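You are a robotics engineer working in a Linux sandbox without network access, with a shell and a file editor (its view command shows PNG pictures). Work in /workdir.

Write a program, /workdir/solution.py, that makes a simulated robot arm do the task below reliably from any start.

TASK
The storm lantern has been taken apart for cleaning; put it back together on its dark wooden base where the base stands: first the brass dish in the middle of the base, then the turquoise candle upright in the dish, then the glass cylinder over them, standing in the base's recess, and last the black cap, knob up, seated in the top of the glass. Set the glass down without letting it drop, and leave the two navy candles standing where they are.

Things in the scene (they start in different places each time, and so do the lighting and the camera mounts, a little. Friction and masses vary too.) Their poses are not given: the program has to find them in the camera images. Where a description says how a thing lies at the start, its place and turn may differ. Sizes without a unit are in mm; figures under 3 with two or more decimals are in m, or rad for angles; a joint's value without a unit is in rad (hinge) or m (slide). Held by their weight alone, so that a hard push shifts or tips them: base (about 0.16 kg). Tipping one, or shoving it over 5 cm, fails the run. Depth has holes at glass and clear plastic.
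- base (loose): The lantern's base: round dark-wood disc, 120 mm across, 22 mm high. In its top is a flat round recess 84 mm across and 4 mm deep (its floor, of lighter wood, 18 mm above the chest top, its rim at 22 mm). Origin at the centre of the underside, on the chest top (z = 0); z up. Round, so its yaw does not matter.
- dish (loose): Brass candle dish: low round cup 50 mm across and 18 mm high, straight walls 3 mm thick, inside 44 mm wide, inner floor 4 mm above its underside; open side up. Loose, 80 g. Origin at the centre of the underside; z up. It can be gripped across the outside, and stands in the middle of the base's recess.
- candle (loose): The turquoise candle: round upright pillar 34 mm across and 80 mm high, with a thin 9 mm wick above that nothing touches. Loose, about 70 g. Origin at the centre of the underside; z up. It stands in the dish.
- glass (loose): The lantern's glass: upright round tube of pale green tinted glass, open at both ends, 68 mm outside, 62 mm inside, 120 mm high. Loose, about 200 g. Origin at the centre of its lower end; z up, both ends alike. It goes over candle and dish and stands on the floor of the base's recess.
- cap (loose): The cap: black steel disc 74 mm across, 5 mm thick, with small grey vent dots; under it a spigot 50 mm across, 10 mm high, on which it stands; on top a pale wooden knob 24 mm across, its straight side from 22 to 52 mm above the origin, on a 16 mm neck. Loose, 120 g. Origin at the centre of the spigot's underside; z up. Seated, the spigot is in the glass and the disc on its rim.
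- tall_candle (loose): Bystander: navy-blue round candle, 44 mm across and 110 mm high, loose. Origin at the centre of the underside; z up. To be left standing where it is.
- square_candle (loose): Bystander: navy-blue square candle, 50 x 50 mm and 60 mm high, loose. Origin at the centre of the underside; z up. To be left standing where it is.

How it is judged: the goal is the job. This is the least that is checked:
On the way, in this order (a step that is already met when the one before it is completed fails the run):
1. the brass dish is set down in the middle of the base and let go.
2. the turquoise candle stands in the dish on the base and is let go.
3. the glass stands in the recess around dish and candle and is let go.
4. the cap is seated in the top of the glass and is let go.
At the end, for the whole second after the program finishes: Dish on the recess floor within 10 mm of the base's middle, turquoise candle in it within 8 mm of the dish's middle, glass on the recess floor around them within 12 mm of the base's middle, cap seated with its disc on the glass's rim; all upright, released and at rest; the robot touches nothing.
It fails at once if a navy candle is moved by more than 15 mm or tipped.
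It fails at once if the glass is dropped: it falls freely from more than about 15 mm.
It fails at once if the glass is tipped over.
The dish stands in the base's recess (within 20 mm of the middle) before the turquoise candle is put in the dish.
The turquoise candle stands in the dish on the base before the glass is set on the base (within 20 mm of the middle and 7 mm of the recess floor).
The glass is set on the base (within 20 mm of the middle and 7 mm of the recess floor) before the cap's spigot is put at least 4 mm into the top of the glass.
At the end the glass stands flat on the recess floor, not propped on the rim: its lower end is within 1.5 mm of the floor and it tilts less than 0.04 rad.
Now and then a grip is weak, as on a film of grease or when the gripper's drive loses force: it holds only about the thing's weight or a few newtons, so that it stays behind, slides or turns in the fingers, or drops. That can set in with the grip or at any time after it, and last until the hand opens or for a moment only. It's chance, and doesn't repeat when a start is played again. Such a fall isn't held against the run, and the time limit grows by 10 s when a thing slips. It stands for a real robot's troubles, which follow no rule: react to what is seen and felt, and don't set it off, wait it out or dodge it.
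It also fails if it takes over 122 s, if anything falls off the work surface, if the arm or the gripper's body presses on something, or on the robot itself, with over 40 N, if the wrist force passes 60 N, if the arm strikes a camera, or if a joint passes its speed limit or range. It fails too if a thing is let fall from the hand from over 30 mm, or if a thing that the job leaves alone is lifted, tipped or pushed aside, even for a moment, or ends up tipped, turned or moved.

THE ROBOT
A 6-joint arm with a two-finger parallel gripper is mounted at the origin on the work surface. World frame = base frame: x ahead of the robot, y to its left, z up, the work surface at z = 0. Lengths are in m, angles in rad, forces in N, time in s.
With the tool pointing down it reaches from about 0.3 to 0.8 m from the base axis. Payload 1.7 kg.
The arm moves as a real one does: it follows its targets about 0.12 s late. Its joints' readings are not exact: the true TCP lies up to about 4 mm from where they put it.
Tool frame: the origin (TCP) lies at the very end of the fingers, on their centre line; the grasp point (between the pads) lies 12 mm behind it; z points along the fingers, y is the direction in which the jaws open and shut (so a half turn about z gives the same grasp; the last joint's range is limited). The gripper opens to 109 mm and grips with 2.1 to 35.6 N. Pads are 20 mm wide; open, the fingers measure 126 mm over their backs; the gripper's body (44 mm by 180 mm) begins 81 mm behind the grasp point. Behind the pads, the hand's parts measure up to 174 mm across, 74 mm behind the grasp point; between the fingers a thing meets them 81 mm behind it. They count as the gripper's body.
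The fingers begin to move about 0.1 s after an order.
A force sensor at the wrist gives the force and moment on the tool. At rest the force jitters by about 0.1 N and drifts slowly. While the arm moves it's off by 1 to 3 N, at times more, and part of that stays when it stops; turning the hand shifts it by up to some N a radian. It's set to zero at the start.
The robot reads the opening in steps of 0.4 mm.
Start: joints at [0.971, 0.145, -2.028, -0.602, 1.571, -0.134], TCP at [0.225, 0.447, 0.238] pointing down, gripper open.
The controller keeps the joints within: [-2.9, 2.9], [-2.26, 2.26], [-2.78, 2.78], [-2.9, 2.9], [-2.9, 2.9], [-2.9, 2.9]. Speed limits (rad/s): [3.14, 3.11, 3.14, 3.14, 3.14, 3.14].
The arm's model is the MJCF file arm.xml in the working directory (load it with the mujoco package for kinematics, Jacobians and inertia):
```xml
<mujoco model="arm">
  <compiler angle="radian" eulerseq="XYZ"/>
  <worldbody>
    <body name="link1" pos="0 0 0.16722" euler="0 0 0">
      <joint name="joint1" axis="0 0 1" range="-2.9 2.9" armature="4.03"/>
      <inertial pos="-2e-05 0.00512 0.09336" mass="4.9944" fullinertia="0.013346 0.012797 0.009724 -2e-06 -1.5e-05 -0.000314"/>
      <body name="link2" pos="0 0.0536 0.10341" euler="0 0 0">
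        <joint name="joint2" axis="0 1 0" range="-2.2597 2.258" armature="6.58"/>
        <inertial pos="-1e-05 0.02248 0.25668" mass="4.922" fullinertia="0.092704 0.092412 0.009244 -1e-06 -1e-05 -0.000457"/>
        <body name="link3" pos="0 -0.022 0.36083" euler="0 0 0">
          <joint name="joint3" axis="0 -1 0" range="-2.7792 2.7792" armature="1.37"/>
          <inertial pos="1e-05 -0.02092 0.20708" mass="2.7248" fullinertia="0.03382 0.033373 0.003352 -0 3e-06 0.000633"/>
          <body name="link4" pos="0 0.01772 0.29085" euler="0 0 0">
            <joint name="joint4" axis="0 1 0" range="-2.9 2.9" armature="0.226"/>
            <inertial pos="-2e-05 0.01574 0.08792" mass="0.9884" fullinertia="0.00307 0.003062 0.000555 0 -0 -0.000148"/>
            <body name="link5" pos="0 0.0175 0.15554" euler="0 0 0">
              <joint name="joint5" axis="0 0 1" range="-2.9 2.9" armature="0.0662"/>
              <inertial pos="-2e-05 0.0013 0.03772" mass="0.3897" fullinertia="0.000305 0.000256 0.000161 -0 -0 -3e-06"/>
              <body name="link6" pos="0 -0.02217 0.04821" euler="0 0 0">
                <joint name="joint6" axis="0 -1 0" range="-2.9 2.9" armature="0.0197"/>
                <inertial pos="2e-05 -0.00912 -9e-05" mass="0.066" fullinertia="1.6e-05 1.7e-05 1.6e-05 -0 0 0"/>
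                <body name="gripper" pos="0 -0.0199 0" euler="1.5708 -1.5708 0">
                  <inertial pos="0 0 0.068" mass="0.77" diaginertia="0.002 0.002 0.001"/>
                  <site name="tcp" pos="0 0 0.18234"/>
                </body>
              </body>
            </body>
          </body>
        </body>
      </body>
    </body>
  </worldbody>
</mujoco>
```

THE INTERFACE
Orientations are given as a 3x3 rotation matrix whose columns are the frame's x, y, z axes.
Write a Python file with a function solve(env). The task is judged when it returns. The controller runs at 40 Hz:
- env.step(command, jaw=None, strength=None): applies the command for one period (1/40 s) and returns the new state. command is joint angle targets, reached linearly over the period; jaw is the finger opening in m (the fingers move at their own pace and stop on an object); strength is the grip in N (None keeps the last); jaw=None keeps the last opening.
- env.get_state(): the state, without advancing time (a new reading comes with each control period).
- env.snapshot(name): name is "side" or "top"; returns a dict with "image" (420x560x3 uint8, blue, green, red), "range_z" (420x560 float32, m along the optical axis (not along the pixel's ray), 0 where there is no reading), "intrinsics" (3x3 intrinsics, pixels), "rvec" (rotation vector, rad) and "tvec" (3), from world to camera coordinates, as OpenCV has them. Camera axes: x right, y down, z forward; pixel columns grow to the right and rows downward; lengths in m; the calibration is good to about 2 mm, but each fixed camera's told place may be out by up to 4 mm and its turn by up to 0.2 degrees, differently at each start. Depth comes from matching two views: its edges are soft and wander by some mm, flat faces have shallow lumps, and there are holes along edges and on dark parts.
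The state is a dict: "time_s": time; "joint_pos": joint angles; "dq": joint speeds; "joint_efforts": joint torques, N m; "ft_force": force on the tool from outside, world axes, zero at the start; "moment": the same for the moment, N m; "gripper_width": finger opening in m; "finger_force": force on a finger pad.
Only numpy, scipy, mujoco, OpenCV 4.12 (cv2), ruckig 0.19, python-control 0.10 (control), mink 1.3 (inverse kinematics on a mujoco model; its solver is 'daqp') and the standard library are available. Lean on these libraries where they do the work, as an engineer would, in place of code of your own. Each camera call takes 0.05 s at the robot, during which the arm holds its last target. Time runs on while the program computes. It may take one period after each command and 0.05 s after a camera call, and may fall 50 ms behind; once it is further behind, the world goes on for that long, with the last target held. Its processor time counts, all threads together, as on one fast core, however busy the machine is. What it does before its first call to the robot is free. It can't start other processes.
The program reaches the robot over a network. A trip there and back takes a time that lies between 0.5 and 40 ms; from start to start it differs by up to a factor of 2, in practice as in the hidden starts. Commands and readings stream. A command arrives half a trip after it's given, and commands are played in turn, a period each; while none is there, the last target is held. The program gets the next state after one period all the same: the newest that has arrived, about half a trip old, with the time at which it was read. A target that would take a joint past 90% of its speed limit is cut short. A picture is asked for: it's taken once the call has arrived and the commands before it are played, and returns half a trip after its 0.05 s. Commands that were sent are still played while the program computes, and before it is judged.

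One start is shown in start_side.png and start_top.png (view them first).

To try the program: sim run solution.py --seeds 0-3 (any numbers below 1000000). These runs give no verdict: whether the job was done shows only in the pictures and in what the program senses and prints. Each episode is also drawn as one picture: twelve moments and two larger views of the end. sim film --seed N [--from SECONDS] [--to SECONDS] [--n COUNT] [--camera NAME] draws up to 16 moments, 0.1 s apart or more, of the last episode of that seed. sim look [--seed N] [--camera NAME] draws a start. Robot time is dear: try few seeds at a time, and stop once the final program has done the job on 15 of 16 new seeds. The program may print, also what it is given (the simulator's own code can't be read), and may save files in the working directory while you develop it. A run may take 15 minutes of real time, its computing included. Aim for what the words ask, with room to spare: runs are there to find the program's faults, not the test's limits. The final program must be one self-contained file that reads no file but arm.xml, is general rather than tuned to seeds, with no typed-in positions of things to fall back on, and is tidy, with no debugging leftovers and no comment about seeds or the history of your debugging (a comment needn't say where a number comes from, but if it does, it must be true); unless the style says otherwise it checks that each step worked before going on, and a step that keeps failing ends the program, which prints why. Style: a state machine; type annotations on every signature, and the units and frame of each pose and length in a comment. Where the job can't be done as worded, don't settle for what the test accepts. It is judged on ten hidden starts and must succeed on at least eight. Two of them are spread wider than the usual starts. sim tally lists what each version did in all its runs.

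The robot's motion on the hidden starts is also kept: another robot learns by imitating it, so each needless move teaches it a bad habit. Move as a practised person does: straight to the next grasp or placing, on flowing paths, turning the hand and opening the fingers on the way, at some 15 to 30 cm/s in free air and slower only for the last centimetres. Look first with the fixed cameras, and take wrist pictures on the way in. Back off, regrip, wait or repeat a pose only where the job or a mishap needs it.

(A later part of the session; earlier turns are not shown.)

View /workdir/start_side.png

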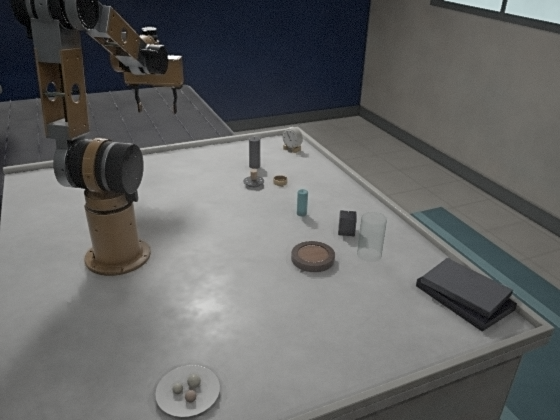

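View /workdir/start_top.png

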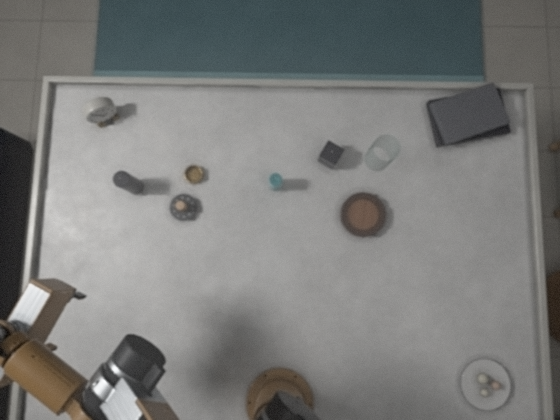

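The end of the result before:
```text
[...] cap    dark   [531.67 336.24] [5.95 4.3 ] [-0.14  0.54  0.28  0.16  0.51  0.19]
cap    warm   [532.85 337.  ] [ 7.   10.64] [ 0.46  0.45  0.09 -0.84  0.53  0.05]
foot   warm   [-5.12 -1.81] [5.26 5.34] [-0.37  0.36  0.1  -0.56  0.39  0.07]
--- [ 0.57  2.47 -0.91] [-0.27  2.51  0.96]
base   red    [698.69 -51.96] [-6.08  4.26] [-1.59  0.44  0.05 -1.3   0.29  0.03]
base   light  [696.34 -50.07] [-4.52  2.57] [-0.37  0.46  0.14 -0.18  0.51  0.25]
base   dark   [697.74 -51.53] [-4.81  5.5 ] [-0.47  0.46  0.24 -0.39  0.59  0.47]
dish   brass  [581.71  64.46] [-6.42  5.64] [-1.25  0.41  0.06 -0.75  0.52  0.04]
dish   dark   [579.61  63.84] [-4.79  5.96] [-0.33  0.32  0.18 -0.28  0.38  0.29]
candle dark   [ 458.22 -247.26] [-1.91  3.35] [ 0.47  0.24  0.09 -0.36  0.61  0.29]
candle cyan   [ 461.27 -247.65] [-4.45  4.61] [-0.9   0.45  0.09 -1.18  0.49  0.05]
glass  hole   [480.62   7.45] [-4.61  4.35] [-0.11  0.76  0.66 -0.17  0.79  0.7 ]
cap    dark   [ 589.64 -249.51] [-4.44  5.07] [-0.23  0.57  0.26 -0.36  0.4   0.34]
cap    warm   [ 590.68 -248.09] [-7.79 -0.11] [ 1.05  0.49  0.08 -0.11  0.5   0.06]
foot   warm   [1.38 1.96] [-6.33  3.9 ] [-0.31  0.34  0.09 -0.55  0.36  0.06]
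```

```bash
cd /workdir; cat > solution.py <<'E'
"""Reassemble the storm lantern: dish, candle, glass and cap go onto the base, in that order.

Conventions: lengths in m, angles in rad, forces in N, times in s. Positions are in the world
frame (the arm's base frame, z up, work surface at z = 0) unless a comment names another one.
A thing's position is the centre of its underside. Image coordinates are (column, row) in pixels.
"""
from __future__ import annotations

from dataclasses import dataclass
from enum import Enum, auto
from typing import Any, Callable

import cv2
import mink
import mujoco
import numpy as np
from scipy.ndimage import uniform_filter1d
from scipy.spatial.transform import Rotation

Array = np.ndarray

DT = 1 / 40  # s, control period
UP = np.array([0.0, 0.0, 1.0])  # world frame


# ------------------------------------------------------------------------------------ things

@dataclass(frozen=True)
class Shape:
    """A round thing, and the cylinder of it whose outline is fitted in pictures."""

    radius: float  # m, of the outlined cylinder, which is also the thing's widest
    band: tuple[float, float]  # m above the thing's origin, ends of the outlined cylinder
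    height: float  # m, overall
    channel: str  # picture channel in which the cylinder is brighter than its surroundings


@dataclass(frozen=True)
class Step:
    """How one part is gripped and where it goes."""

    part: str
    target: str  # the thing on which the part is centred
    width: float  # m, across the gripped place
    grip_z: float  # m, TCP above the part's origin
    strength: float  # N
    seat_z: float  # m, world height of the part's origin when seated
    entry_z: float  # m, world height under which the part can meet the lantern
    play: float  # m, radial clearance when seated


SHAPES = {
    "base": Shape(0.060, (0.0, 0.022), 0.022, "dark"),
    "dish": Shape(0.025, (0.0, 0.018), 0.018, "brass"),
    "candle": Shape(0.017, (0.0, 0.080), 0.089, "cyan"),
    "glass": Shape(0.034, (0.0, 0.120), 0.120, "hole"),
    "cap": Shape(0.037, (0.010, 0.015), 0.052, "dark"),
}
FOOT = Shape(0.085, (0.0, 0.012), 0.012, "warm")  # the arm's round foot, centred on the origin

STEPS = (
    Step("dish", "base", 0.050, 0.006, 18.0, 0.018, 0.022, 0.008),
    Step("candle", "dish", 0.034, 0.045, 18.0, 0.022, 0.036, 0.005),
    Step("glass", "dish", 0.068, 0.070, 25.0, 0.018, 0.111, 0.006),
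    Step("cap", "glass", 0.024, 0.025, 22.0, 0.128, 0.138, 0.006),
)


# ------------------------------------------------------------------------------------ vision

def ring(count: int) -> Array:
    """Points (count x 3) on the horizontal unit circle."""
    angle = np.linspace(0, 2 * np.pi, count, endpoint=False)
    return np.c_[np.cos(angle), np.sin(angle), np.zeros(count)]


def sample(image: Array, pixels: Array, mode: int = cv2.INTER_CUBIC) -> Array:
    """Values of an image at a two-dimensional array of sub-pixel places (... x 2)."""
    return cv2.remap(image, pixels.astype(np.float32), None, mode, borderMode=cv2.BORDER_REPLICATE)


@dataclass
class Fit:
    """Where an outline was found, relative to where it was expected."""

    shift: Array  # px
    covariance: Array  # px^2
    support: float  # share of the whole outline that lies on a matching edge


class View:
    """One picture with its told camera pose."""

    def __init__(self, name: str, shot: dict[str, Any]) -> None:
        self.name = name
        self.focal = np.diag(shot["intrinsics"])[:2]  # px
        self.centre = shot["intrinsics"][:2, 2]  # px
        self.rotation = cv2.Rodrigues(np.asarray(shot["rvec"], float))[0]  # world to camera
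        self.eye = -self.rotation.T @ np.ravel(shot["tvec"])  # m, world frame
        self.depth = shot["range_z"]  # m along the optical axis
        image = shot["image"].astype(np.float32)
        coarse = self.cloud(8)
        table = self.on_table(coarse)
        blue, green, red = cv2.split(image / np.median(image[::8, ::8][table], axis=0))
        self.light = 0.114 * blue + 0.587 * green + 0.299 * red  # 1 on the bare table
        self.red, self.yellow = red - green, green - blue  # 0 on the bare table

    @staticmethod
    def on_table(points: Array) -> Array:
        """Which of the points (m, world frame) lie on the surface in front of the arm."""
        reach = np.hypot(points[..., 0], points[..., 1])
        return (abs(points[..., 2]) < 0.015) & (reach < 0.75) & (points[..., 0] > 0.1)

    def rays(self, pixels: Array) -> Array:
        """World-frame directions through pixels, scaled to unit depth."""
        flat = (pixels - self.centre) / self.focal
        return flat @ self.rotation[:2] + self.rotation[2]

    def cloud(self, stride: int) -> Array:
        """A point (m, world frame) for every stride-th pixel; holes land on the camera."""
        rows, columns = self.depth.shape
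        pixels = np.dstack(np.meshgrid(np.arange(0, columns, stride), np.arange(0, rows, stride)))
        return self.eye + self.rays(pixels) * self.depth[::stride, ::stride, None]

    def project(self, points: Array) -> Array:
        """Pixels of points (m, world frame)."""
        local = (points - self.eye) @ self.rotation.T
        return local[..., :2] / local[..., 2:] * self.focal + self.centre

    def at_height(self, pixel: Array, z: float) -> Array:
        """The point (m, world frame) at height z (m) that a pixel shows."""
        ray = self.rays(pixel)
        return self.eye + ray * (z - self.eye[2]) / ray[2]

    def channel(self, name: str) -> Array:
        """An image in which one material stands out."""
        if name == "hole":
            return cv2.GaussianBlur((self.depth == 0).astype(np.float32), (0, 0), 0.8)
        if name == "brass":
            return self.yellow - 0.65 * abs(self.red)  # about 0 on wood too
        if name == "warm":
            return self.red + self.yellow
        return -self.red if name == "cyan" else -self.light

    def outline(self, shape: Shape, position: Array, axis: Array) -> tuple[Array, Array]:
        """Pixels along a shape's outline and the outward normals there (world-frame pose, m)."""
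        circle = Rotation.align_vectors(axis, UP)[0].apply(ring(48)) * shape.radius
        ends = np.vstack([position + circle + axis * z for z in shape.band])
        hull = cv2.convexHull(self.project(ends).astype(np.float32))[:, 0].astype(float)
        pixels = resample(np.vstack([hull, hull[:1]]), 1.0)[:-1]
        along = np.roll(pixels, -1, axis=0) - np.roll(pixels, 1, axis=0)
        return pixels, along[:, ::-1] * [1, -1] / np.linalg.norm(along, axis=1, keepdims=True)

    def fit(self, shape: Shape, position: Array, reach: int, covers: list[Array],
            axis: Array = UP) -> Fit | None:
        """Find a shape within `reach` px of where `position` (m, world frame) puts it.

        `covers` are corner sets (m, world frame) of convex bodies that spoil the outline.
        """
        pixels, normals = self.outline(shape, position, axis)
        total = len(pixels)
        distance = (position + axis * np.mean(shape.band) - self.eye) @ self.rotation[2]
        depths = sample(self.depth, pixels[:, None] + normals[:, None] * [[-2], [0], [3]],
                        cv2.INTER_NEAREST)
        clear = ~((depths > 0) & (depths < distance - 0.085)).any(axis=1)
        mask = np.zeros(self.depth.shape, np.uint8)
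        for corners in covers:
            cv2.fillConvexPoly(mask, cv2.convexHull(np.int32(self.project(corners).round())), 1)
        clear &= sample(mask, pixels[None], cv2.INTER_NEAREST)[0] == 0
        clear &= ((pixels > 3) & (pixels < np.array(mask.shape[::-1]) - 4)).all(axis=1)
        if clear.sum() < 0.3 * total:
            return None
        pixels, normals = pixels[clear], normals[clear]
        image = self.channel(shape.channel)

        shifts = np.mgrid[-reach:reach + 1, -reach:reach + 1].reshape(2, -1).T
        moved = pixels + shifts[:, None]
        contrast = (sample(image, moved - normals, cv2.INTER_LINEAR)
                    - sample(image, moved + normals, cv2.INTER_LINEAR))
        scale = max(np.percentile(contrast, 97), MIN_CONTRAST[shape.channel])
        shift = shifts[np.tanh(contrast / scale).mean(axis=1).argmax()].astype(float)

        design = np.c_[normals, np.ones(len(normals))]  # shift, and growth of the outline
        steps = np.arange(-3, 3.01, 0.25)  # px along the normals
        index = np.arange(len(pixels))
        for _ in range(2):
            profile = sample(image, (pixels + shift)[:, None] + steps[:, None] * normals[:, None])
            slope = profile[:, :-6] - profile[:, 6:]
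            peak = slope.argmax(axis=1)
            inner = peak.clip(1, slope.shape[1] - 2)
            before, best, after = (slope[index, inner + k] for k in (-1, 0, 1))
            nudge = 0.125 * (before - after) / np.minimum(before - 2 * best + after, -1e-9)
            offset = steps[inner + 3] + nudge.clip(-0.25, 0.25) - EDGE_BIAS[shape.channel]
            strong = max(np.percentile(best, 70), MIN_CONTRAST[shape.channel])
            weight = prior = (peak == inner) * np.clip(best / strong, 0, 1) ** 2
            for _ in range(5):
                normal = design.T @ (design * weight[:, None]) + np.diag([0.01, 0.01, 6.0])
                solution = np.linalg.solve(normal, design.T @ (weight * offset))
                weight = prior / (1 + ((offset - design @ solution) / 0.5) ** 2)
            shift += solution[:2]
        covariance = np.linalg.inv(normal)[:2, :2] + np.eye(2) * 0.15 ** 2
        return Fit(shift, covariance, float(weight.sum() / total))


# Weakest step in a channel that counts in full as an edge.
MIN_CONTRAST = {"dark": 0.12, "brass": 0.015, "cyan": 0.03, "warm": 0.04, "hole": 0.4}
# px, how far outside the true outline an edge shows.
EDGE_BIAS = {"dark": -0.3, "brass": -0.3, "cyan": -0.3, "warm": 0.0, "hole": -0.15}


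def resample(line: Array, spacing: float) -> Array:
    """Evenly spaced points along a polyline, both ends included."""
    length = np.r_[0, np.cumsum(np.linalg.norm(np.diff(line, axis=0), axis=1))]
    even = np.linspace(0, length[-1], max(3, int(length[-1] / spacing) + 1))
    return np.column_stack([np.interp(even, length, column) for column in line.T])


class Layout:
    """What the top view shows of the whole work area."""

    def __init__(self, view: View) -> None:
        self.view = view
        self.points = view.cloud(1)  # m, world frame, levelled on the table
        table = self.points[::4, ::4][view.on_table(self.points[::4, ::4])]
        plane = np.linalg.lstsq(np.c_[table[:, :2], np.ones(len(table))], table[:, 2], rcond=None)[0]
        self.points[..., 2] -= self.points[..., :2] @ plane[:2] + plane[2]
        self.height = self.points[..., 2]
        reach = np.hypot(self.points[..., 0], self.points[..., 1])
        self.area = (reach > 0.2) & (reach < 0.85) & (self.height > -0.015) & (self.height < 0.19)

    def densest(self, mask: Array, radius: float, z: float) -> Array | None:
        """Ground point (m, world frame) under the disc at height z that the mask fills best."""
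        size = 2 * round(radius * self.view.focal[0] / (self.view.eye[2] - z)) + 1
        disc = cv2.getStructuringElement(cv2.MORPH_ELLIPSE, (size, size)).astype(np.float32)
        fill = cv2.filter2D(mask.astype(np.float32), -1, disc / disc.sum())
        _, best, _, pixel = cv2.minMaxLoc(cv2.GaussianBlur(fill, (0, 0), 1.5))
        return self.view.at_height(np.array(pixel, float), z) * [1, 1, 0] if best > 0.1 else None

    def find(self) -> dict[str, Array | None]:
        """Rough positions (m, world frame) of the lantern's parts."""
        view, height, area = self.view, self.height, self.area
        shade = cv2.GaussianBlur(view.light, (0, 0), 1.5) + 0.15
        red, yellow = view.red / shade, view.yellow / shade
        holes = cv2.morphologyEx(np.uint8(view.depth == 0), cv2.MORPH_OPEN, np.ones((2, 2), np.uint8))
        arm = np.uint8((height > 0.19) & (view.depth > 0))
        near_area = cv2.dilate(np.uint8(area), np.ones((31, 31), np.uint8)) > 0
        away_from_arm = cv2.dilate(arm, np.ones((21, 21), np.uint8)) == 0
        found = {
            "base": self.densest(area & (red > 0.08) & (abs(height - 0.022) < 0.012), 0.055, 0.02),
            "candle": self.densest(area & (red < -0.12), 0.020, 0.06),
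            "glass": self.densest((holes > 0) & near_area & away_from_arm & (red < 0), 0.045, 0.06),
            "dish": self.densest(area & (yellow - 0.65 * abs(red) > 0.06) & (height < 0.028), 0.024, 0.012),
            "cap": self.densest(area & (red + yellow > 0.1) & (abs(height - 0.052) < 0.012), 0.011, 0.05),
        }
        return found

    def obstacles(self, known: dict[str, Array]) -> Array:
        """Tops (n x 3, m, world frame) of everything on the table but the known things."""
        points = self.points[self.area & (self.height > 0.018)]
        for name, position in known.items():
            apart = np.linalg.norm(points[:, :2] - position[:2], axis=1)
            points = points[apart > SHAPES[name].radius + 0.016]
        points = points[np.argsort(-points[:, 2])]
        _, first, count = np.unique(np.round(points[:, :2] / 0.008), axis=0,
                                    return_index=True, return_counts=True)
        return points[first[count > 1]] + UP * 0.009  # a wick is too thin to show in depth


# -------------------------------------------------------------------------------- estimation

def skew(vector: Array) -> Array:
    """The matrix of the cross product with a vector."""
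    return np.cross(np.eye(3), vector)


@dataclass
class Hand:
    """The tool's pose as the joint readings give it."""

    position: Array  # m, TCP, world frame
    rotation: Array  # tool frame to world frame
    jacobian: Array  # m/rad, of the TCP


class Belief:
    """Kalman filter over both cameras' mounting errors, the arm's errors and the things' places.

    A camera has a shift (m) and a turn (rad), world frame; the arm has six joint offsets (rad)
    and a TCP shift (m, world frame). A thing's slot holds its position in the world frame or,
    while it is held, in the tool frame (m).
    """

    def __init__(self) -> None:
        spreads = {"top": [0.0025] * 3 + [0.002] * 3, "side": [0.0025] * 3 + [0.002] * 3,
                   "arm": [0.0018] * 6 + [0.0007] * 3}
        spreads.update({name: [0.02, 0.02, 0.0002] for name in SHAPES})
        ends = np.cumsum([len(spread) for spread in spreads.values()])
        self.slots = {name: slice(end - len(spreads[name]), end) for name, end in zip(spreads, ends)}
        self.mean = np.zeros(ends[-1])
        self.covariance = np.diag(np.concatenate(list(spreads.values())) ** 2)
        self.held: str | None = None

    def rows(self, name: str, block: Array) -> Array:
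        """A matrix over the whole state that applies `block` to one slot."""
        matrix = np.zeros((len(block), len(self.mean)))
        matrix[:, self.slots[name]] = block
        return matrix

    def arm_error(self, hand: Hand) -> Array:
        """Matrix from the state to the true TCP less the told one (m, world frame)."""
        return self.rows("arm", np.c_[hand.jacobian, np.eye(3)])

    def locate(self, name: str, hand: Hand) -> tuple[Array, Array]:
        """A thing's position (m, world frame) and its derivative by the state."""
        if name != self.held:
            matrix = self.rows(name, np.eye(3))
            return matrix @ self.mean, matrix
        matrix = self.arm_error(hand) + self.rows(name, hand.rotation)
        return hand.position + matrix @ self.mean, matrix

    def __getitem__(self, name: str) -> Array:
        """A copy of one slot's mean."""
        return self.mean[self.slots[name]].copy()

    def update(self, residual: Array, matrix: Array, noise: Array, gate: float = np.inf) -> bool:
        """Take in a measurement, unless it is more than `gate` standard deviations off."""
        inverse = np.linalg.inv(matrix @ self.covariance @ matrix.T + noise)
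        if residual @ inverse @ residual > gate ** 2:
            return False
        gain = self.covariance @ matrix.T @ inverse
        self.mean += gain @ residual
        self.covariance -= gain @ matrix @ self.covariance
        self.covariance = (self.covariance + self.covariance.T) / 2
        return True

    def assign(self, name: str, value: Array, matrix: Array | None, spread: Array) -> None:
        """Set a slot to `value`, with derivative `matrix` by the old state, plus fresh doubt."""
        slot = self.slots[name]
        change = np.eye(len(self.mean))
        change[slot] = 0 if matrix is None else matrix
        self.mean[slot] = value
        self.covariance = change @ self.covariance @ change.T
        self.loosen(name, spread)

    def loosen(self, name: str, spread: Array) -> None:
        """Add doubt (standard deviations) to a slot."""
        slot = self.slots[name]
        self.covariance[slot, slot] += np.diag(np.square(spread))

    def grip(self, name: str, hand: Hand) -> None:
        """The jaws have shut on a thing, which centres it along the tool's y axis."""
        position, matrix = self.locate(name, hand)
        error = self.arm_error(hand)
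        kept = np.diag([1.0, 0.0, 1.0]) @ hand.rotation.T
        self.assign(name, kept @ (position - hand.position - error @ self.mean),
                    kept @ (matrix - error), np.array([0.0006, 0.0003, 0.0003]))
        self.held = name

    def release(self, hand: Hand) -> None:
        """The held thing stays where it is."""
        name = self.held
        position, matrix = self.locate(name, hand)
        self.held = None
        self.assign(name, position, matrix, np.array([0.0005, 0.0005, 0.0002]))

    def camera_error(self, view: View, point: Array) -> Array:
        """Matrix from the state to how far a view misplaces a point (m, world frame)."""
        return self.rows(view.name, np.c_[np.eye(3), -skew(point - view.eye)])

    def level(self, view: View) -> None:
        """Take in the tilt and height at which a view's depth shows the table."""
        points = view.cloud(4)
        points = points[view.on_table(points)]
        middle = points.mean(axis=0) * [1, 1, 0]
        design = np.c_[points[:, :2] - middle[:2], np.ones(len(points))]
        plane = np.linalg.lstsq(design, points[:, 2], rcond=None)[0]
        plane = np.linalg.lstsq(*(a[abs(design @ plane - points[:, 2]) < 0.007]
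                                  for a in (design, points[:, 2])), rcond=None)[0]
        here, ahead, left = (self.camera_error(view, middle + step)[2]
                             for step in (np.zeros(3), *np.eye(3)[:2]))
        matrix = np.array([ahead - here, left - here, here])
        self.update(plane - matrix @ self.mean, matrix, np.diag([0.0018, 0.0013, 0.002]) ** 2)

    def sight(self, view: View, shape: Shape, position: Array, matrix: Array,
              covers: list[Array], blur: float = 0.0) -> Fit | None:
        """Look for a shape where it is believed to be (m, world frame) and take in the find."""
        middle = position + UP * np.mean(shape.band)
        error = self.camera_error(view, middle)
        misplaced = error @ self.mean
        step = 0.001  # m
        slope = (view.project(middle + step * np.eye(3)) - view.project(middle)).T / step
        matrix = slope @ (matrix + error)
        doubt = np.sqrt(np.linalg.eigvalsh(matrix @ self.covariance @ matrix.T)[-1])
        fit = view.fit(shape, position + misplaced, int(np.clip(3 * doubt + 2, 3, 9)), covers)
        ok = fit is not None and fit.support >= 0.2 and self.update(fit.shift, matrix, fit.covariance + np.eye(2) * blur ** 2, 4.5)
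        print(f"    sight {view.name} r={shape.radius} doubt {doubt:.2f}", None if fit is None else (fit.shift.round(2), np.sqrt(np.diag(fit.covariance)).round(2), round(fit.support, 2)), ok)  # DEV
        return fit if ok else None


# ------------------------------------------------------------------------------------ motion

FREE_SPEED = 0.28  # m/s
NEAR_SPEED = 0.09  # m/s, in the last centimetres
TOUCH_SPEED = 0.02  # m/s, while feeling for the seat
ACCELERATION = 0.9  # m/s^2
TURN_RATE = 1.3  # rad/s, mean, of the hand


def pointing_down(yaw: float) -> Array:
    """Tool rotation with the fingers down and the jaws along heading `yaw` (rad, world frame)."""
    jaw = np.array([np.cos(yaw), np.sin(yaw), 0.0])
    return np.column_stack([np.cross(jaw, -UP), jaw, -UP])


def ease(share: Array) -> Array:
    """Smooth rise from 0 to 1."""
    share = np.clip(share, 0, 1)
    return share * share * (3 - 2 * share)


def arch(start: Array, goal: Array, clear: tuple[float, float], rise: tuple[float, float]) -> Array:
    """Path (n x 3, m, world frame): straight up, over on rounded corners, straight down.

    It is vertical below the heights `clear` (m) and has its corners `rise` (m) above those.
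    """
    feet = [np.r_[end[:2], max(end[2], z)] for end, z in zip((start, goal), clear)]
    tops = [foot + UP * extra for foot, extra in zip(feet, rise)]
    span = tops[1] - tops[0]
    cut = span * min(0.5, 0.12 / max(np.linalg.norm(span), 1e-6))
    t = np.linspace(0, 1, 24)[:, None]
    corners = [(1 - t) ** 2 * a + 2 * t * (1 - t) * b + t ** 2 * c
               for a, b, c in ((feet[0], tops[0], tops[0] + cut), (tops[1] - cut, tops[1], feet[1]))]
    path = resample(np.vstack([start, *corners, goal]), 0.002)
    reach = np.hypot(path[:, 0], path[:, 1])
    nearest = reach.argmin()
    shortfall = min(0.34, reach[0], reach[-1]) - reach[nearest]
    if shortfall > 0.002:  # bow away from the arm's own column
        bow = np.sin(np.pi * progress(path))
        path[:, :2] += np.outer(bow, path[nearest, :2] / reach[nearest]) * shortfall * 1.1
    return path


def progress(path: Array) -> Array:
    """Share of a path's horizontal travel done at each of its points."""
    travel = np.r_[0, np.cumsum(np.linalg.norm(np.diff(path[:, :2], axis=0), axis=1))]
    return travel / travel[-1] if travel[-1] > 1e-4 else np.linspace(0, 1, len(path))


def pace(path: Array, turned: Array, end_speed: float = 0.0, top_speed: float = FREE_SPEED) -> Array:
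    """Fractional indices into a path (m), one per control period, within the speed limits."""
    step = np.maximum(np.linalg.norm(np.diff(path, axis=0), axis=1), 1e-7)
    length = np.r_[0, np.cumsum(step)]
    heading = np.gradient(path, length, axis=0)
    bend = uniform_filter1d(np.linalg.norm(np.gradient(heading, length, axis=0), axis=1), 5)
    speed = np.minimum(top_speed, np.sqrt(1.2 / np.maximum(bend, 1e-6)))
    speed = np.minimum(speed, TURN_RATE / np.maximum(abs(np.gradient(turned, length)), 1e-6))
    speed[length > length[-1] - 0.015] = np.minimum(speed, NEAR_SPEED)[length > length[-1] - 0.015]
    speed[0], speed[-1] = 0.0, end_speed
    for i in range(1, len(speed)):
        speed[i] = min(speed[i], np.sqrt(speed[i - 1] ** 2 + 2 * ACCELERATION * step[i - 1]))
    for i in range(len(speed) - 2, -1, -1):
        speed[i] = min(speed[i], np.sqrt(speed[i + 1] ** 2 + 2 * ACCELERATION * step[i]))
    times = np.r_[0, np.cumsum(2 * step / (speed[1:] + speed[:-1]))]
    ticks = np.arange(-2, np.ceil(times[-1] / DT) + 3) * DT
    index = uniform_filter1d(np.interp(ticks, times, np.arange(len(path))), 5, mode="nearest")
    return index[1:]


def clearance(obstacles: Array, path: Array, yaws: Array, opening: float, load: tuple[float, float]) -> float:
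    """Least gap (m) between obstacle columns and the hand at TCP poses (m, rad, world frame).

    `load` is the radius of a carried thing and how far it hangs below the TCP (m).
    """
    offset = obstacles[None] - path[:, None]
    cos, sin = np.cos(yaws)[:, None], np.sin(yaws)[:, None]
    along = abs(offset[..., 0] * cos + offset[..., 1] * sin)
    across = abs(offset[..., 1] * cos - offset[..., 0] * sin)
    above = offset[..., 2]
    fingers = np.maximum(np.maximum(along - opening / 2 - 0.014, across - 0.012), -above)
    body = np.maximum(np.maximum(along - 0.090, across - 0.022), 0.086 - above)
    carried = np.maximum(np.hypot(along, across) - load[0], -load[1] - above)
    return float(np.minimum(np.minimum(fingers, body), carried).min(initial=1.0))


class Arm:
    """The robot: kinematics, the command stream and the latest readings."""

    def __init__(self, env: Any) -> None:
        self.env = env
        self.model = mujoco.MjModel.from_xml_path("arm.xml")
        self.data = mujoco.MjData(self.model)
        self.solver = mink.Configuration(self.model)
        self.task = mink.FrameTask("tcp", "site", position_cost=1.0, orientation_cost=0.3)
        self.state = env.get_state()
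        self.command = np.array(self.state["joint_pos"])  # rad
        hand = self.hand()
        self.position, self.rotation = hand.position, hand.rotation  # commanded, world frame
        self.opening = float(self.state["gripper_width"])  # m, commanded

    @property
    def yaw(self) -> float:
        """Commanded heading of the jaws (rad, world frame)."""
        return float(np.arctan2(self.rotation[1, 1], self.rotation[0, 1]))

    def hand(self, joints: Array | None = None) -> Hand:
        """The tool's pose at the given joint angles (rad), by default those last read."""
        self.data.qpos[:] = self.state["joint_pos"] if joints is None else joints
        mujoco.mj_kinematics(self.model, self.data)
        mujoco.mj_comPos(self.model, self.data)
        site = self.data.site("tcp")
        jacobian = np.zeros((3, 6))
        mujoco.mj_jacSite(self.model, self.data, jacobian, None, site.id)
        return Hand(site.xpos.copy(), site.xmat.reshape(3, 3).copy(), jacobian)

    def joints_for(self, position: Array, rotation: Array) -> Array:
        """Joint angles (rad) near the last command for a TCP pose (m, world frame)."""
        self.solver.update(self.command)
        self.task.set_target(mink.SE3.from_rotation_and_translation(mink.SO3.from_matrix(rotation), position))
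        for _ in range(20):
            change = mink.solve_ik(self.solver, [self.task], 1.0, "daqp", damping=1e-6)
            self.solver.integrate_inplace(change / max(1.0, abs(change).max() / 0.4), 1.0)
            if abs(change).max() < 2e-3:
                break
        return self.solver.q

    def step(self, position: Array | None = None, rotation: Array | None = None,
             opening: float | None = None, strength: float | None = None) -> None:
        """One control period towards a TCP pose (m, world frame); None keeps the last value."""
        if position is not None:
            self.position = position
            self.rotation = self.rotation if rotation is None else rotation
            self.command = self.joints_for(self.position, self.rotation)
        if opening is not None:
            self.opening = opening
        self.state = self.env.step(self.command, jaw=opening, strength=strength)

    def look(self, camera: str) -> View:
        """Take a picture."""
        view = View(camera, self.env.snapshot(camera))
        self.state = self.env.get_state()
        return view
E
cat > probe_tail.py <<'E'

def solve(env):
    np.set_printoptions(suppress=True,precision=4,linewidth=170)
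    arm=Arm(env); B=Belief()
    top=arm.look('top'); side=arm.look('side')
    L=Layout(top); f=L.find(); print(f)
    for n,p in f.items(): B.mean[B.slots[n]]=p
    for v in(top,side):
        B.level(v); B.sight(v,FOOT,np.zeros(3),np.zeros((3,len(B.mean))),[],0.4)
        for n in SHAPES: B.sight(v,SHAPES[n],*B.locate(n,None),[])
    print(B['top'],B['side'])
    obs=L.obstacles(f)
    def go(goal,clear,opening=None):
        path=arch(arm.position,goal,clear,(0.04,0.04)); idx=pace(path,np.zeros(len(path)))
        R=pointing_down(arm.yaw)
        for i in idx:
            arm.step(np.array([np.interp(i,np.arange(len(path)),c) for c in path.T]),R,opening if arm.position[2]>0.13 else None)
    def see(names,tag):
        print(tag,arm.state['time_s'])
        for c in('side','top'):
            v=arm.look(c)
            for n in names: B.sight(v,SHAPES[n],*B.locate(n,arm.hand()),[])
        print('  arm',B.arm_error(arm.hand())@B.mean*1e3)
    prev=[]
    for s in STEPS:
        g=B[s.part]+UP*s.grip_z; g=g-B.arm_error(arm.hand(arm.joints_for(g,arm.rotation)))@B.mean
        go(g,(0.17,0.12),s.width+0.028)
        for i in range(6): arm.step()
        if prev: see(prev,'prev')
        for i in range(30): arm.step(opening=0.0,strength=s.strength)
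        B.grip(s.part,arm.hand()); see([s.part],'gripped')
        def aim(z):
            t=np.r_[B[s.target][:2],z]; g=t-arm.rotation@B[s.part]
            return g-B.arm_error(arm.hand(arm.joints_for(g,arm.rotation)))@B.mean
        go(aim(s.entry_z+0.012),(0.12+s.grip_z,0.12+s.grip_z))
        for i in range(8): arm.step()
        see([s.part],'hover')
        a=arm.position;b=aim(s.seat_z+0.006);n=int(np.linalg.norm(a-b)/0.05/DT)+5
        for i in range(n): arm.step(np.r_[a[:2]+(b-a)[:2]*ease((i+1)/8),a[2]+(b-a)[2]*ease((i+1)/n)])
        f0=arm.state['ft_force'][2]
        for i in range(40):
            arm.step(arm.position-UP*0.015*DT)
            if arm.state['ft_force'][2]-f0>3: break
        h=arm.hand();p,M=B.locate(s.part,h);print('touch',(p[2]-s.seat_z)*1e3,i)
        arm.step(np.r_[arm.position[:2],h.position[2]])
        B.update(np.array([s.seat_z-p[2]]),M[2:],np.eye(1)*0.0005**2)
        for i in range(6): arm.step()
        see([s.part],'down')
        B.release(arm.hand())
        for i in range(16): arm.step(opening=s.width+0.02)
        prev=[s.part]
        print('rel',(B[s.part]-B['base'])*1e3)
    go(arm.position+[-0.1,0.15,0.1],(0.2,0.2))
    for i in range(8): arm.step()
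    see(['cap','glass'],'end')
E
cat > dev_tail.py <<'E'

_solve=solve
class _Log:
    def __init__(s,env): s.env=env;s.log=[];s.shots=[]
    def step(s,command,jaw=None,strength=None):
        st=s.env.step(command,jaw=jaw,strength=strength);s.log.append((np.array(command),jaw,strength,st));return st
    def get_state(s): return s.env.get_state()
    def snapshot(s,n):
        a=s.env.get_state();r=s.env.snapshot(n);s.shots.append((n,len(s.log),a,s.env.get_state(),r));return r
def solve(env):
    import pickle,time
    np.set_printoptions(suppress=True,precision=4,linewidth=170)
    L=_Log(env)
    try: _solve(L)
    finally:
        f=f'logs/{time.time_ns()}.pkl';pickle.dump((L.log,L.shots),open(f,'wb'));print('LOG',f)
E
mkdir -p logs; cat solution.py probe_tail.py dev_tail.py > probe.py; time sim run probe.py --seeds 1
```

```text
seed 1: ran (36.28 s, 0.13 s of it while the program computed)
  peaks (forces smoothed over 0.04 s; joint_speed as a share of its limit): {'wrist_N': 9.08, 'joint_speed': 0.35}
  printed:
    {'base': array([ 0.5403, -0.0505,  0.    ]), 'candle': array([ 0.6922, -0.045 ,  0.    ]), 'glass': array([0.558 , 0.2817, 0.    ]), 'dish': array([0.6959, 0.0437, 0.    ]), 'cap': array([0.445 , 0.3028, 0.    ])}
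        sight top r=0.085 doubt 1.26 (array([-1.15,  1.39]), array([0.22, 0.33]), 0.36) True
        sight top r=0.06 doubt 7.28 (array([ 1.03, -2.25]), array([0.22, 0.27]), 0.46) True
        sight top r=0.025 doubt 7.12 (array([ 0.64, -2.93]), array([0.38, 0.42]), 0.3) True
        sight top r=0.017 doubt 7.30 (array([ 2.18, -2.55]), array([0.32, 0.44]), 0.36) True
        sight top r=0.034 doubt 7.67 (array([ 2.33, -1.66]), array([0.22, 0.22]), 0.76) True
        sight top r=0.037 doubt 7.53 (array([ 1.06, -1.01]), array([0.25, 0.28]), 0.57) True
        sight side r=0.085 doubt 1.41 (array([ 0.4 , -0.46]), array([0.26, 0.25]), 0.35) True
        sight side r=0.06 doubt 0.69 (array([0.54, 0.47]), array([0.26, 0.21]), 0.66) True
        sight side r=0.025 doubt 0.48 (array([1.57, 0.02]), array([0.53, 0.52]), 0.19) False
        sight side r=0.017 doubt 0.51 (array([-0.25,  0.17]), array([0.25, 0.37]), 0.49) True
        sight side r=0.034 doubt 0.33 (array([ 0.22, -0.01]), array([0.2 , 0.24]), 0.77) True
        sight side r=0.037 doubt 0.29 (array([ 0.02, -0.  ]), array([0.34, 0.33]), 0.46) True
    [-0.0021  0.0024  0.0012  0.0022  0.0018  0.0005] [ 0.0003 -0.     -0.0011 -0.0015  0.0005 -0.0013]
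    gripped 4.4167
        sight side r=0.025 doubt 0.54 (array([2.48, 0.96]), array([0.61, 0.49]), 0.17) False
        sight top r=0.025 doubt 0.61 None False
      arm [0. 0. 0.]
    hover 6.85
        sight side r=0.025 doubt 0.56 (array([-0.9 ,  0.02]), array([0.41, 0.41]), 0.37) True
        sight top r=0.025 doubt 0.44 None False
      arm [-0.8941  0.5263 -0.6082]
    touch -0.05995889347808203 20
    down 7.975
        sight side r=0.025 doubt 0.33 (array([-0.63, -0.75]), array([0.44, 0.45]), 0.25) True
        sight top r=0.025 doubt 0.41 None False
      arm [-1.3835  0.6988 -0.9908]
    rel [ 0.5824  0.8759 18.1208]
    prev 10.7333
        sight side r=0.025 doubt 0.31 (array([-0.01, -0.04]), array([0.39, 0.36]), 0.35) True
        sight top r=0.025 doubt 0.41 None False
      arm [-1.2857  0.6918 -1.2894]
    gripped 11.5917
        sight side r=0.017 doubt 0.27 (array([0.24, 0.05]), array([0.24, 0.32]), 0.59) True
        sight top r=0.017 doubt 0.36 None False
      arm [-1.218   0.5008 -1.2425]
    hover 13.875
        sight side r=0.017 doubt 0.21 (array([0.31, 0.34]), array([0.23, 0.31]), 0.67) True
        sight top r=0.017 doubt 0.38 None False
      arm [-0.9538  0.5566 -0.8195]
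    touch -0.13290779318136242 21
    down 15.2083
        sight side r=0.017 doubt 0.17 (array([ 0.02, -0.01]), array([0.24, 0.47]), 0.49) True
        sight top r=0.017 doubt 0.36 None False
      arm [-0.9984  0.5617 -0.8542]
    rel [ 2.043   0.3189 21.8958]
    prev 18.3417
        sight side r=0.017 doubt 0.21 (array([ 0.  , -0.17]), array([0.24, 0.44]), 0.47) True
        sight top r=0.017 doubt 0.40 (array([-0.2, -0.2]), array([0.28, 0.42]), 0.51) True
      arm [-1.0589  0.0331 -0.9855]
    gripped 19.1917
        sight side r=0.034 doubt 0.25 (array([-0.44,  0.09]), array([0.22, 0.25]), 0.62) True
        sight top r=0.034 doubt 0.30 (array([-0.22,  0.24]), array([0.52, 0.31]), 0.32) True
      arm [-1.3021  0.9815 -0.7916]
    hover 21.775
        sight side r=0.034 doubt 0.19 (array([0.09, 0.3 ]), array([0.21, 0.25]), 0.57) True
        sight top r=0.034 doubt 0.36 None False
      arm [-0.5601  1.2196 -0.6498]
    touch 1.2159296972820457 17
    down 24.6083
        sight side r=0.034 doubt 0.15 (array([0.01, 0.23]), array([0.21, 0.23]), 0.64) True
        sight top r=0.034 doubt 0.30 None False
      arm [-0.5608  1.2109 -0.2821]
    rel [ 1.9185  0.5168 18.7074]
    prev 27.9417
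        sight side r=0.034 doubt 0.20 (array([0.04, 0.16]), array([0.19, 0.23]), 0.79) True
        sight top r=0.034 doubt 0.33 (array([-0.57,  0.01]), array([0.21, 0.22]), 0.84) True
      arm [-1.2965  0.7821 -0.3529]
    gripped 28.8
        sight side r=0.037 doubt 0.19 (array([-0.02,  0.33]), array([0.37, 0.34]), 0.39) True
        sight top r=0.037 doubt 0.32 (array([-0.24,  0.1 ]), array([0.56, 0.46]), 0.22) True
      arm [-1.332   0.8266 -0.3644]
    hover 31.5083
        sight side r=0.037 doubt 0.19 (array([0.14, 0.79]), array([0.33, 0.28]), 0.49) True
        sight top r=0.037 doubt 0.38 None False
      arm [-0.6315  1.1821 -0.3802]
    touch 2.2979516772564104 15
    down 32.6083
        sight side r=0.037 doubt 0.15 (array([0.07, 0.44]), array([0.31, 0.28]), 0.5) True
        sight top r=0.037 doubt 0.35 None False
      arm [-0.9482  1.2238 -0.6324]
    rel [  3.1362   0.855  129.3651]
    end 34.7917
        sight side r=0.037 doubt 0.21 (array([0.05, 0.31]), array([0.31, 0.26]), 0.55) True
        sight side r=0.034 doubt 0.12 (array([0.07, 0.26]), array([0.2 , 0.34]), 0.6) True
        sight top r=0.037 doubt 0.38 (array([-0.72,  0.04]), array([0.3, 0.4]), 0.4) True
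        sight top r=0.034 doubt 0.17 (array([-0.1, -0.2]), array([0.27, 0.45]), 0.38) True
      arm [-1.1759  0.8885 -0.9535]
    LOG logs/1799215752064669350.pkl
seed 1 drawn, picture: /workdir/pics/film_13_1.png
1 run

real	1m42.284s
user	0m0.053s
sys	0m0.033s
```

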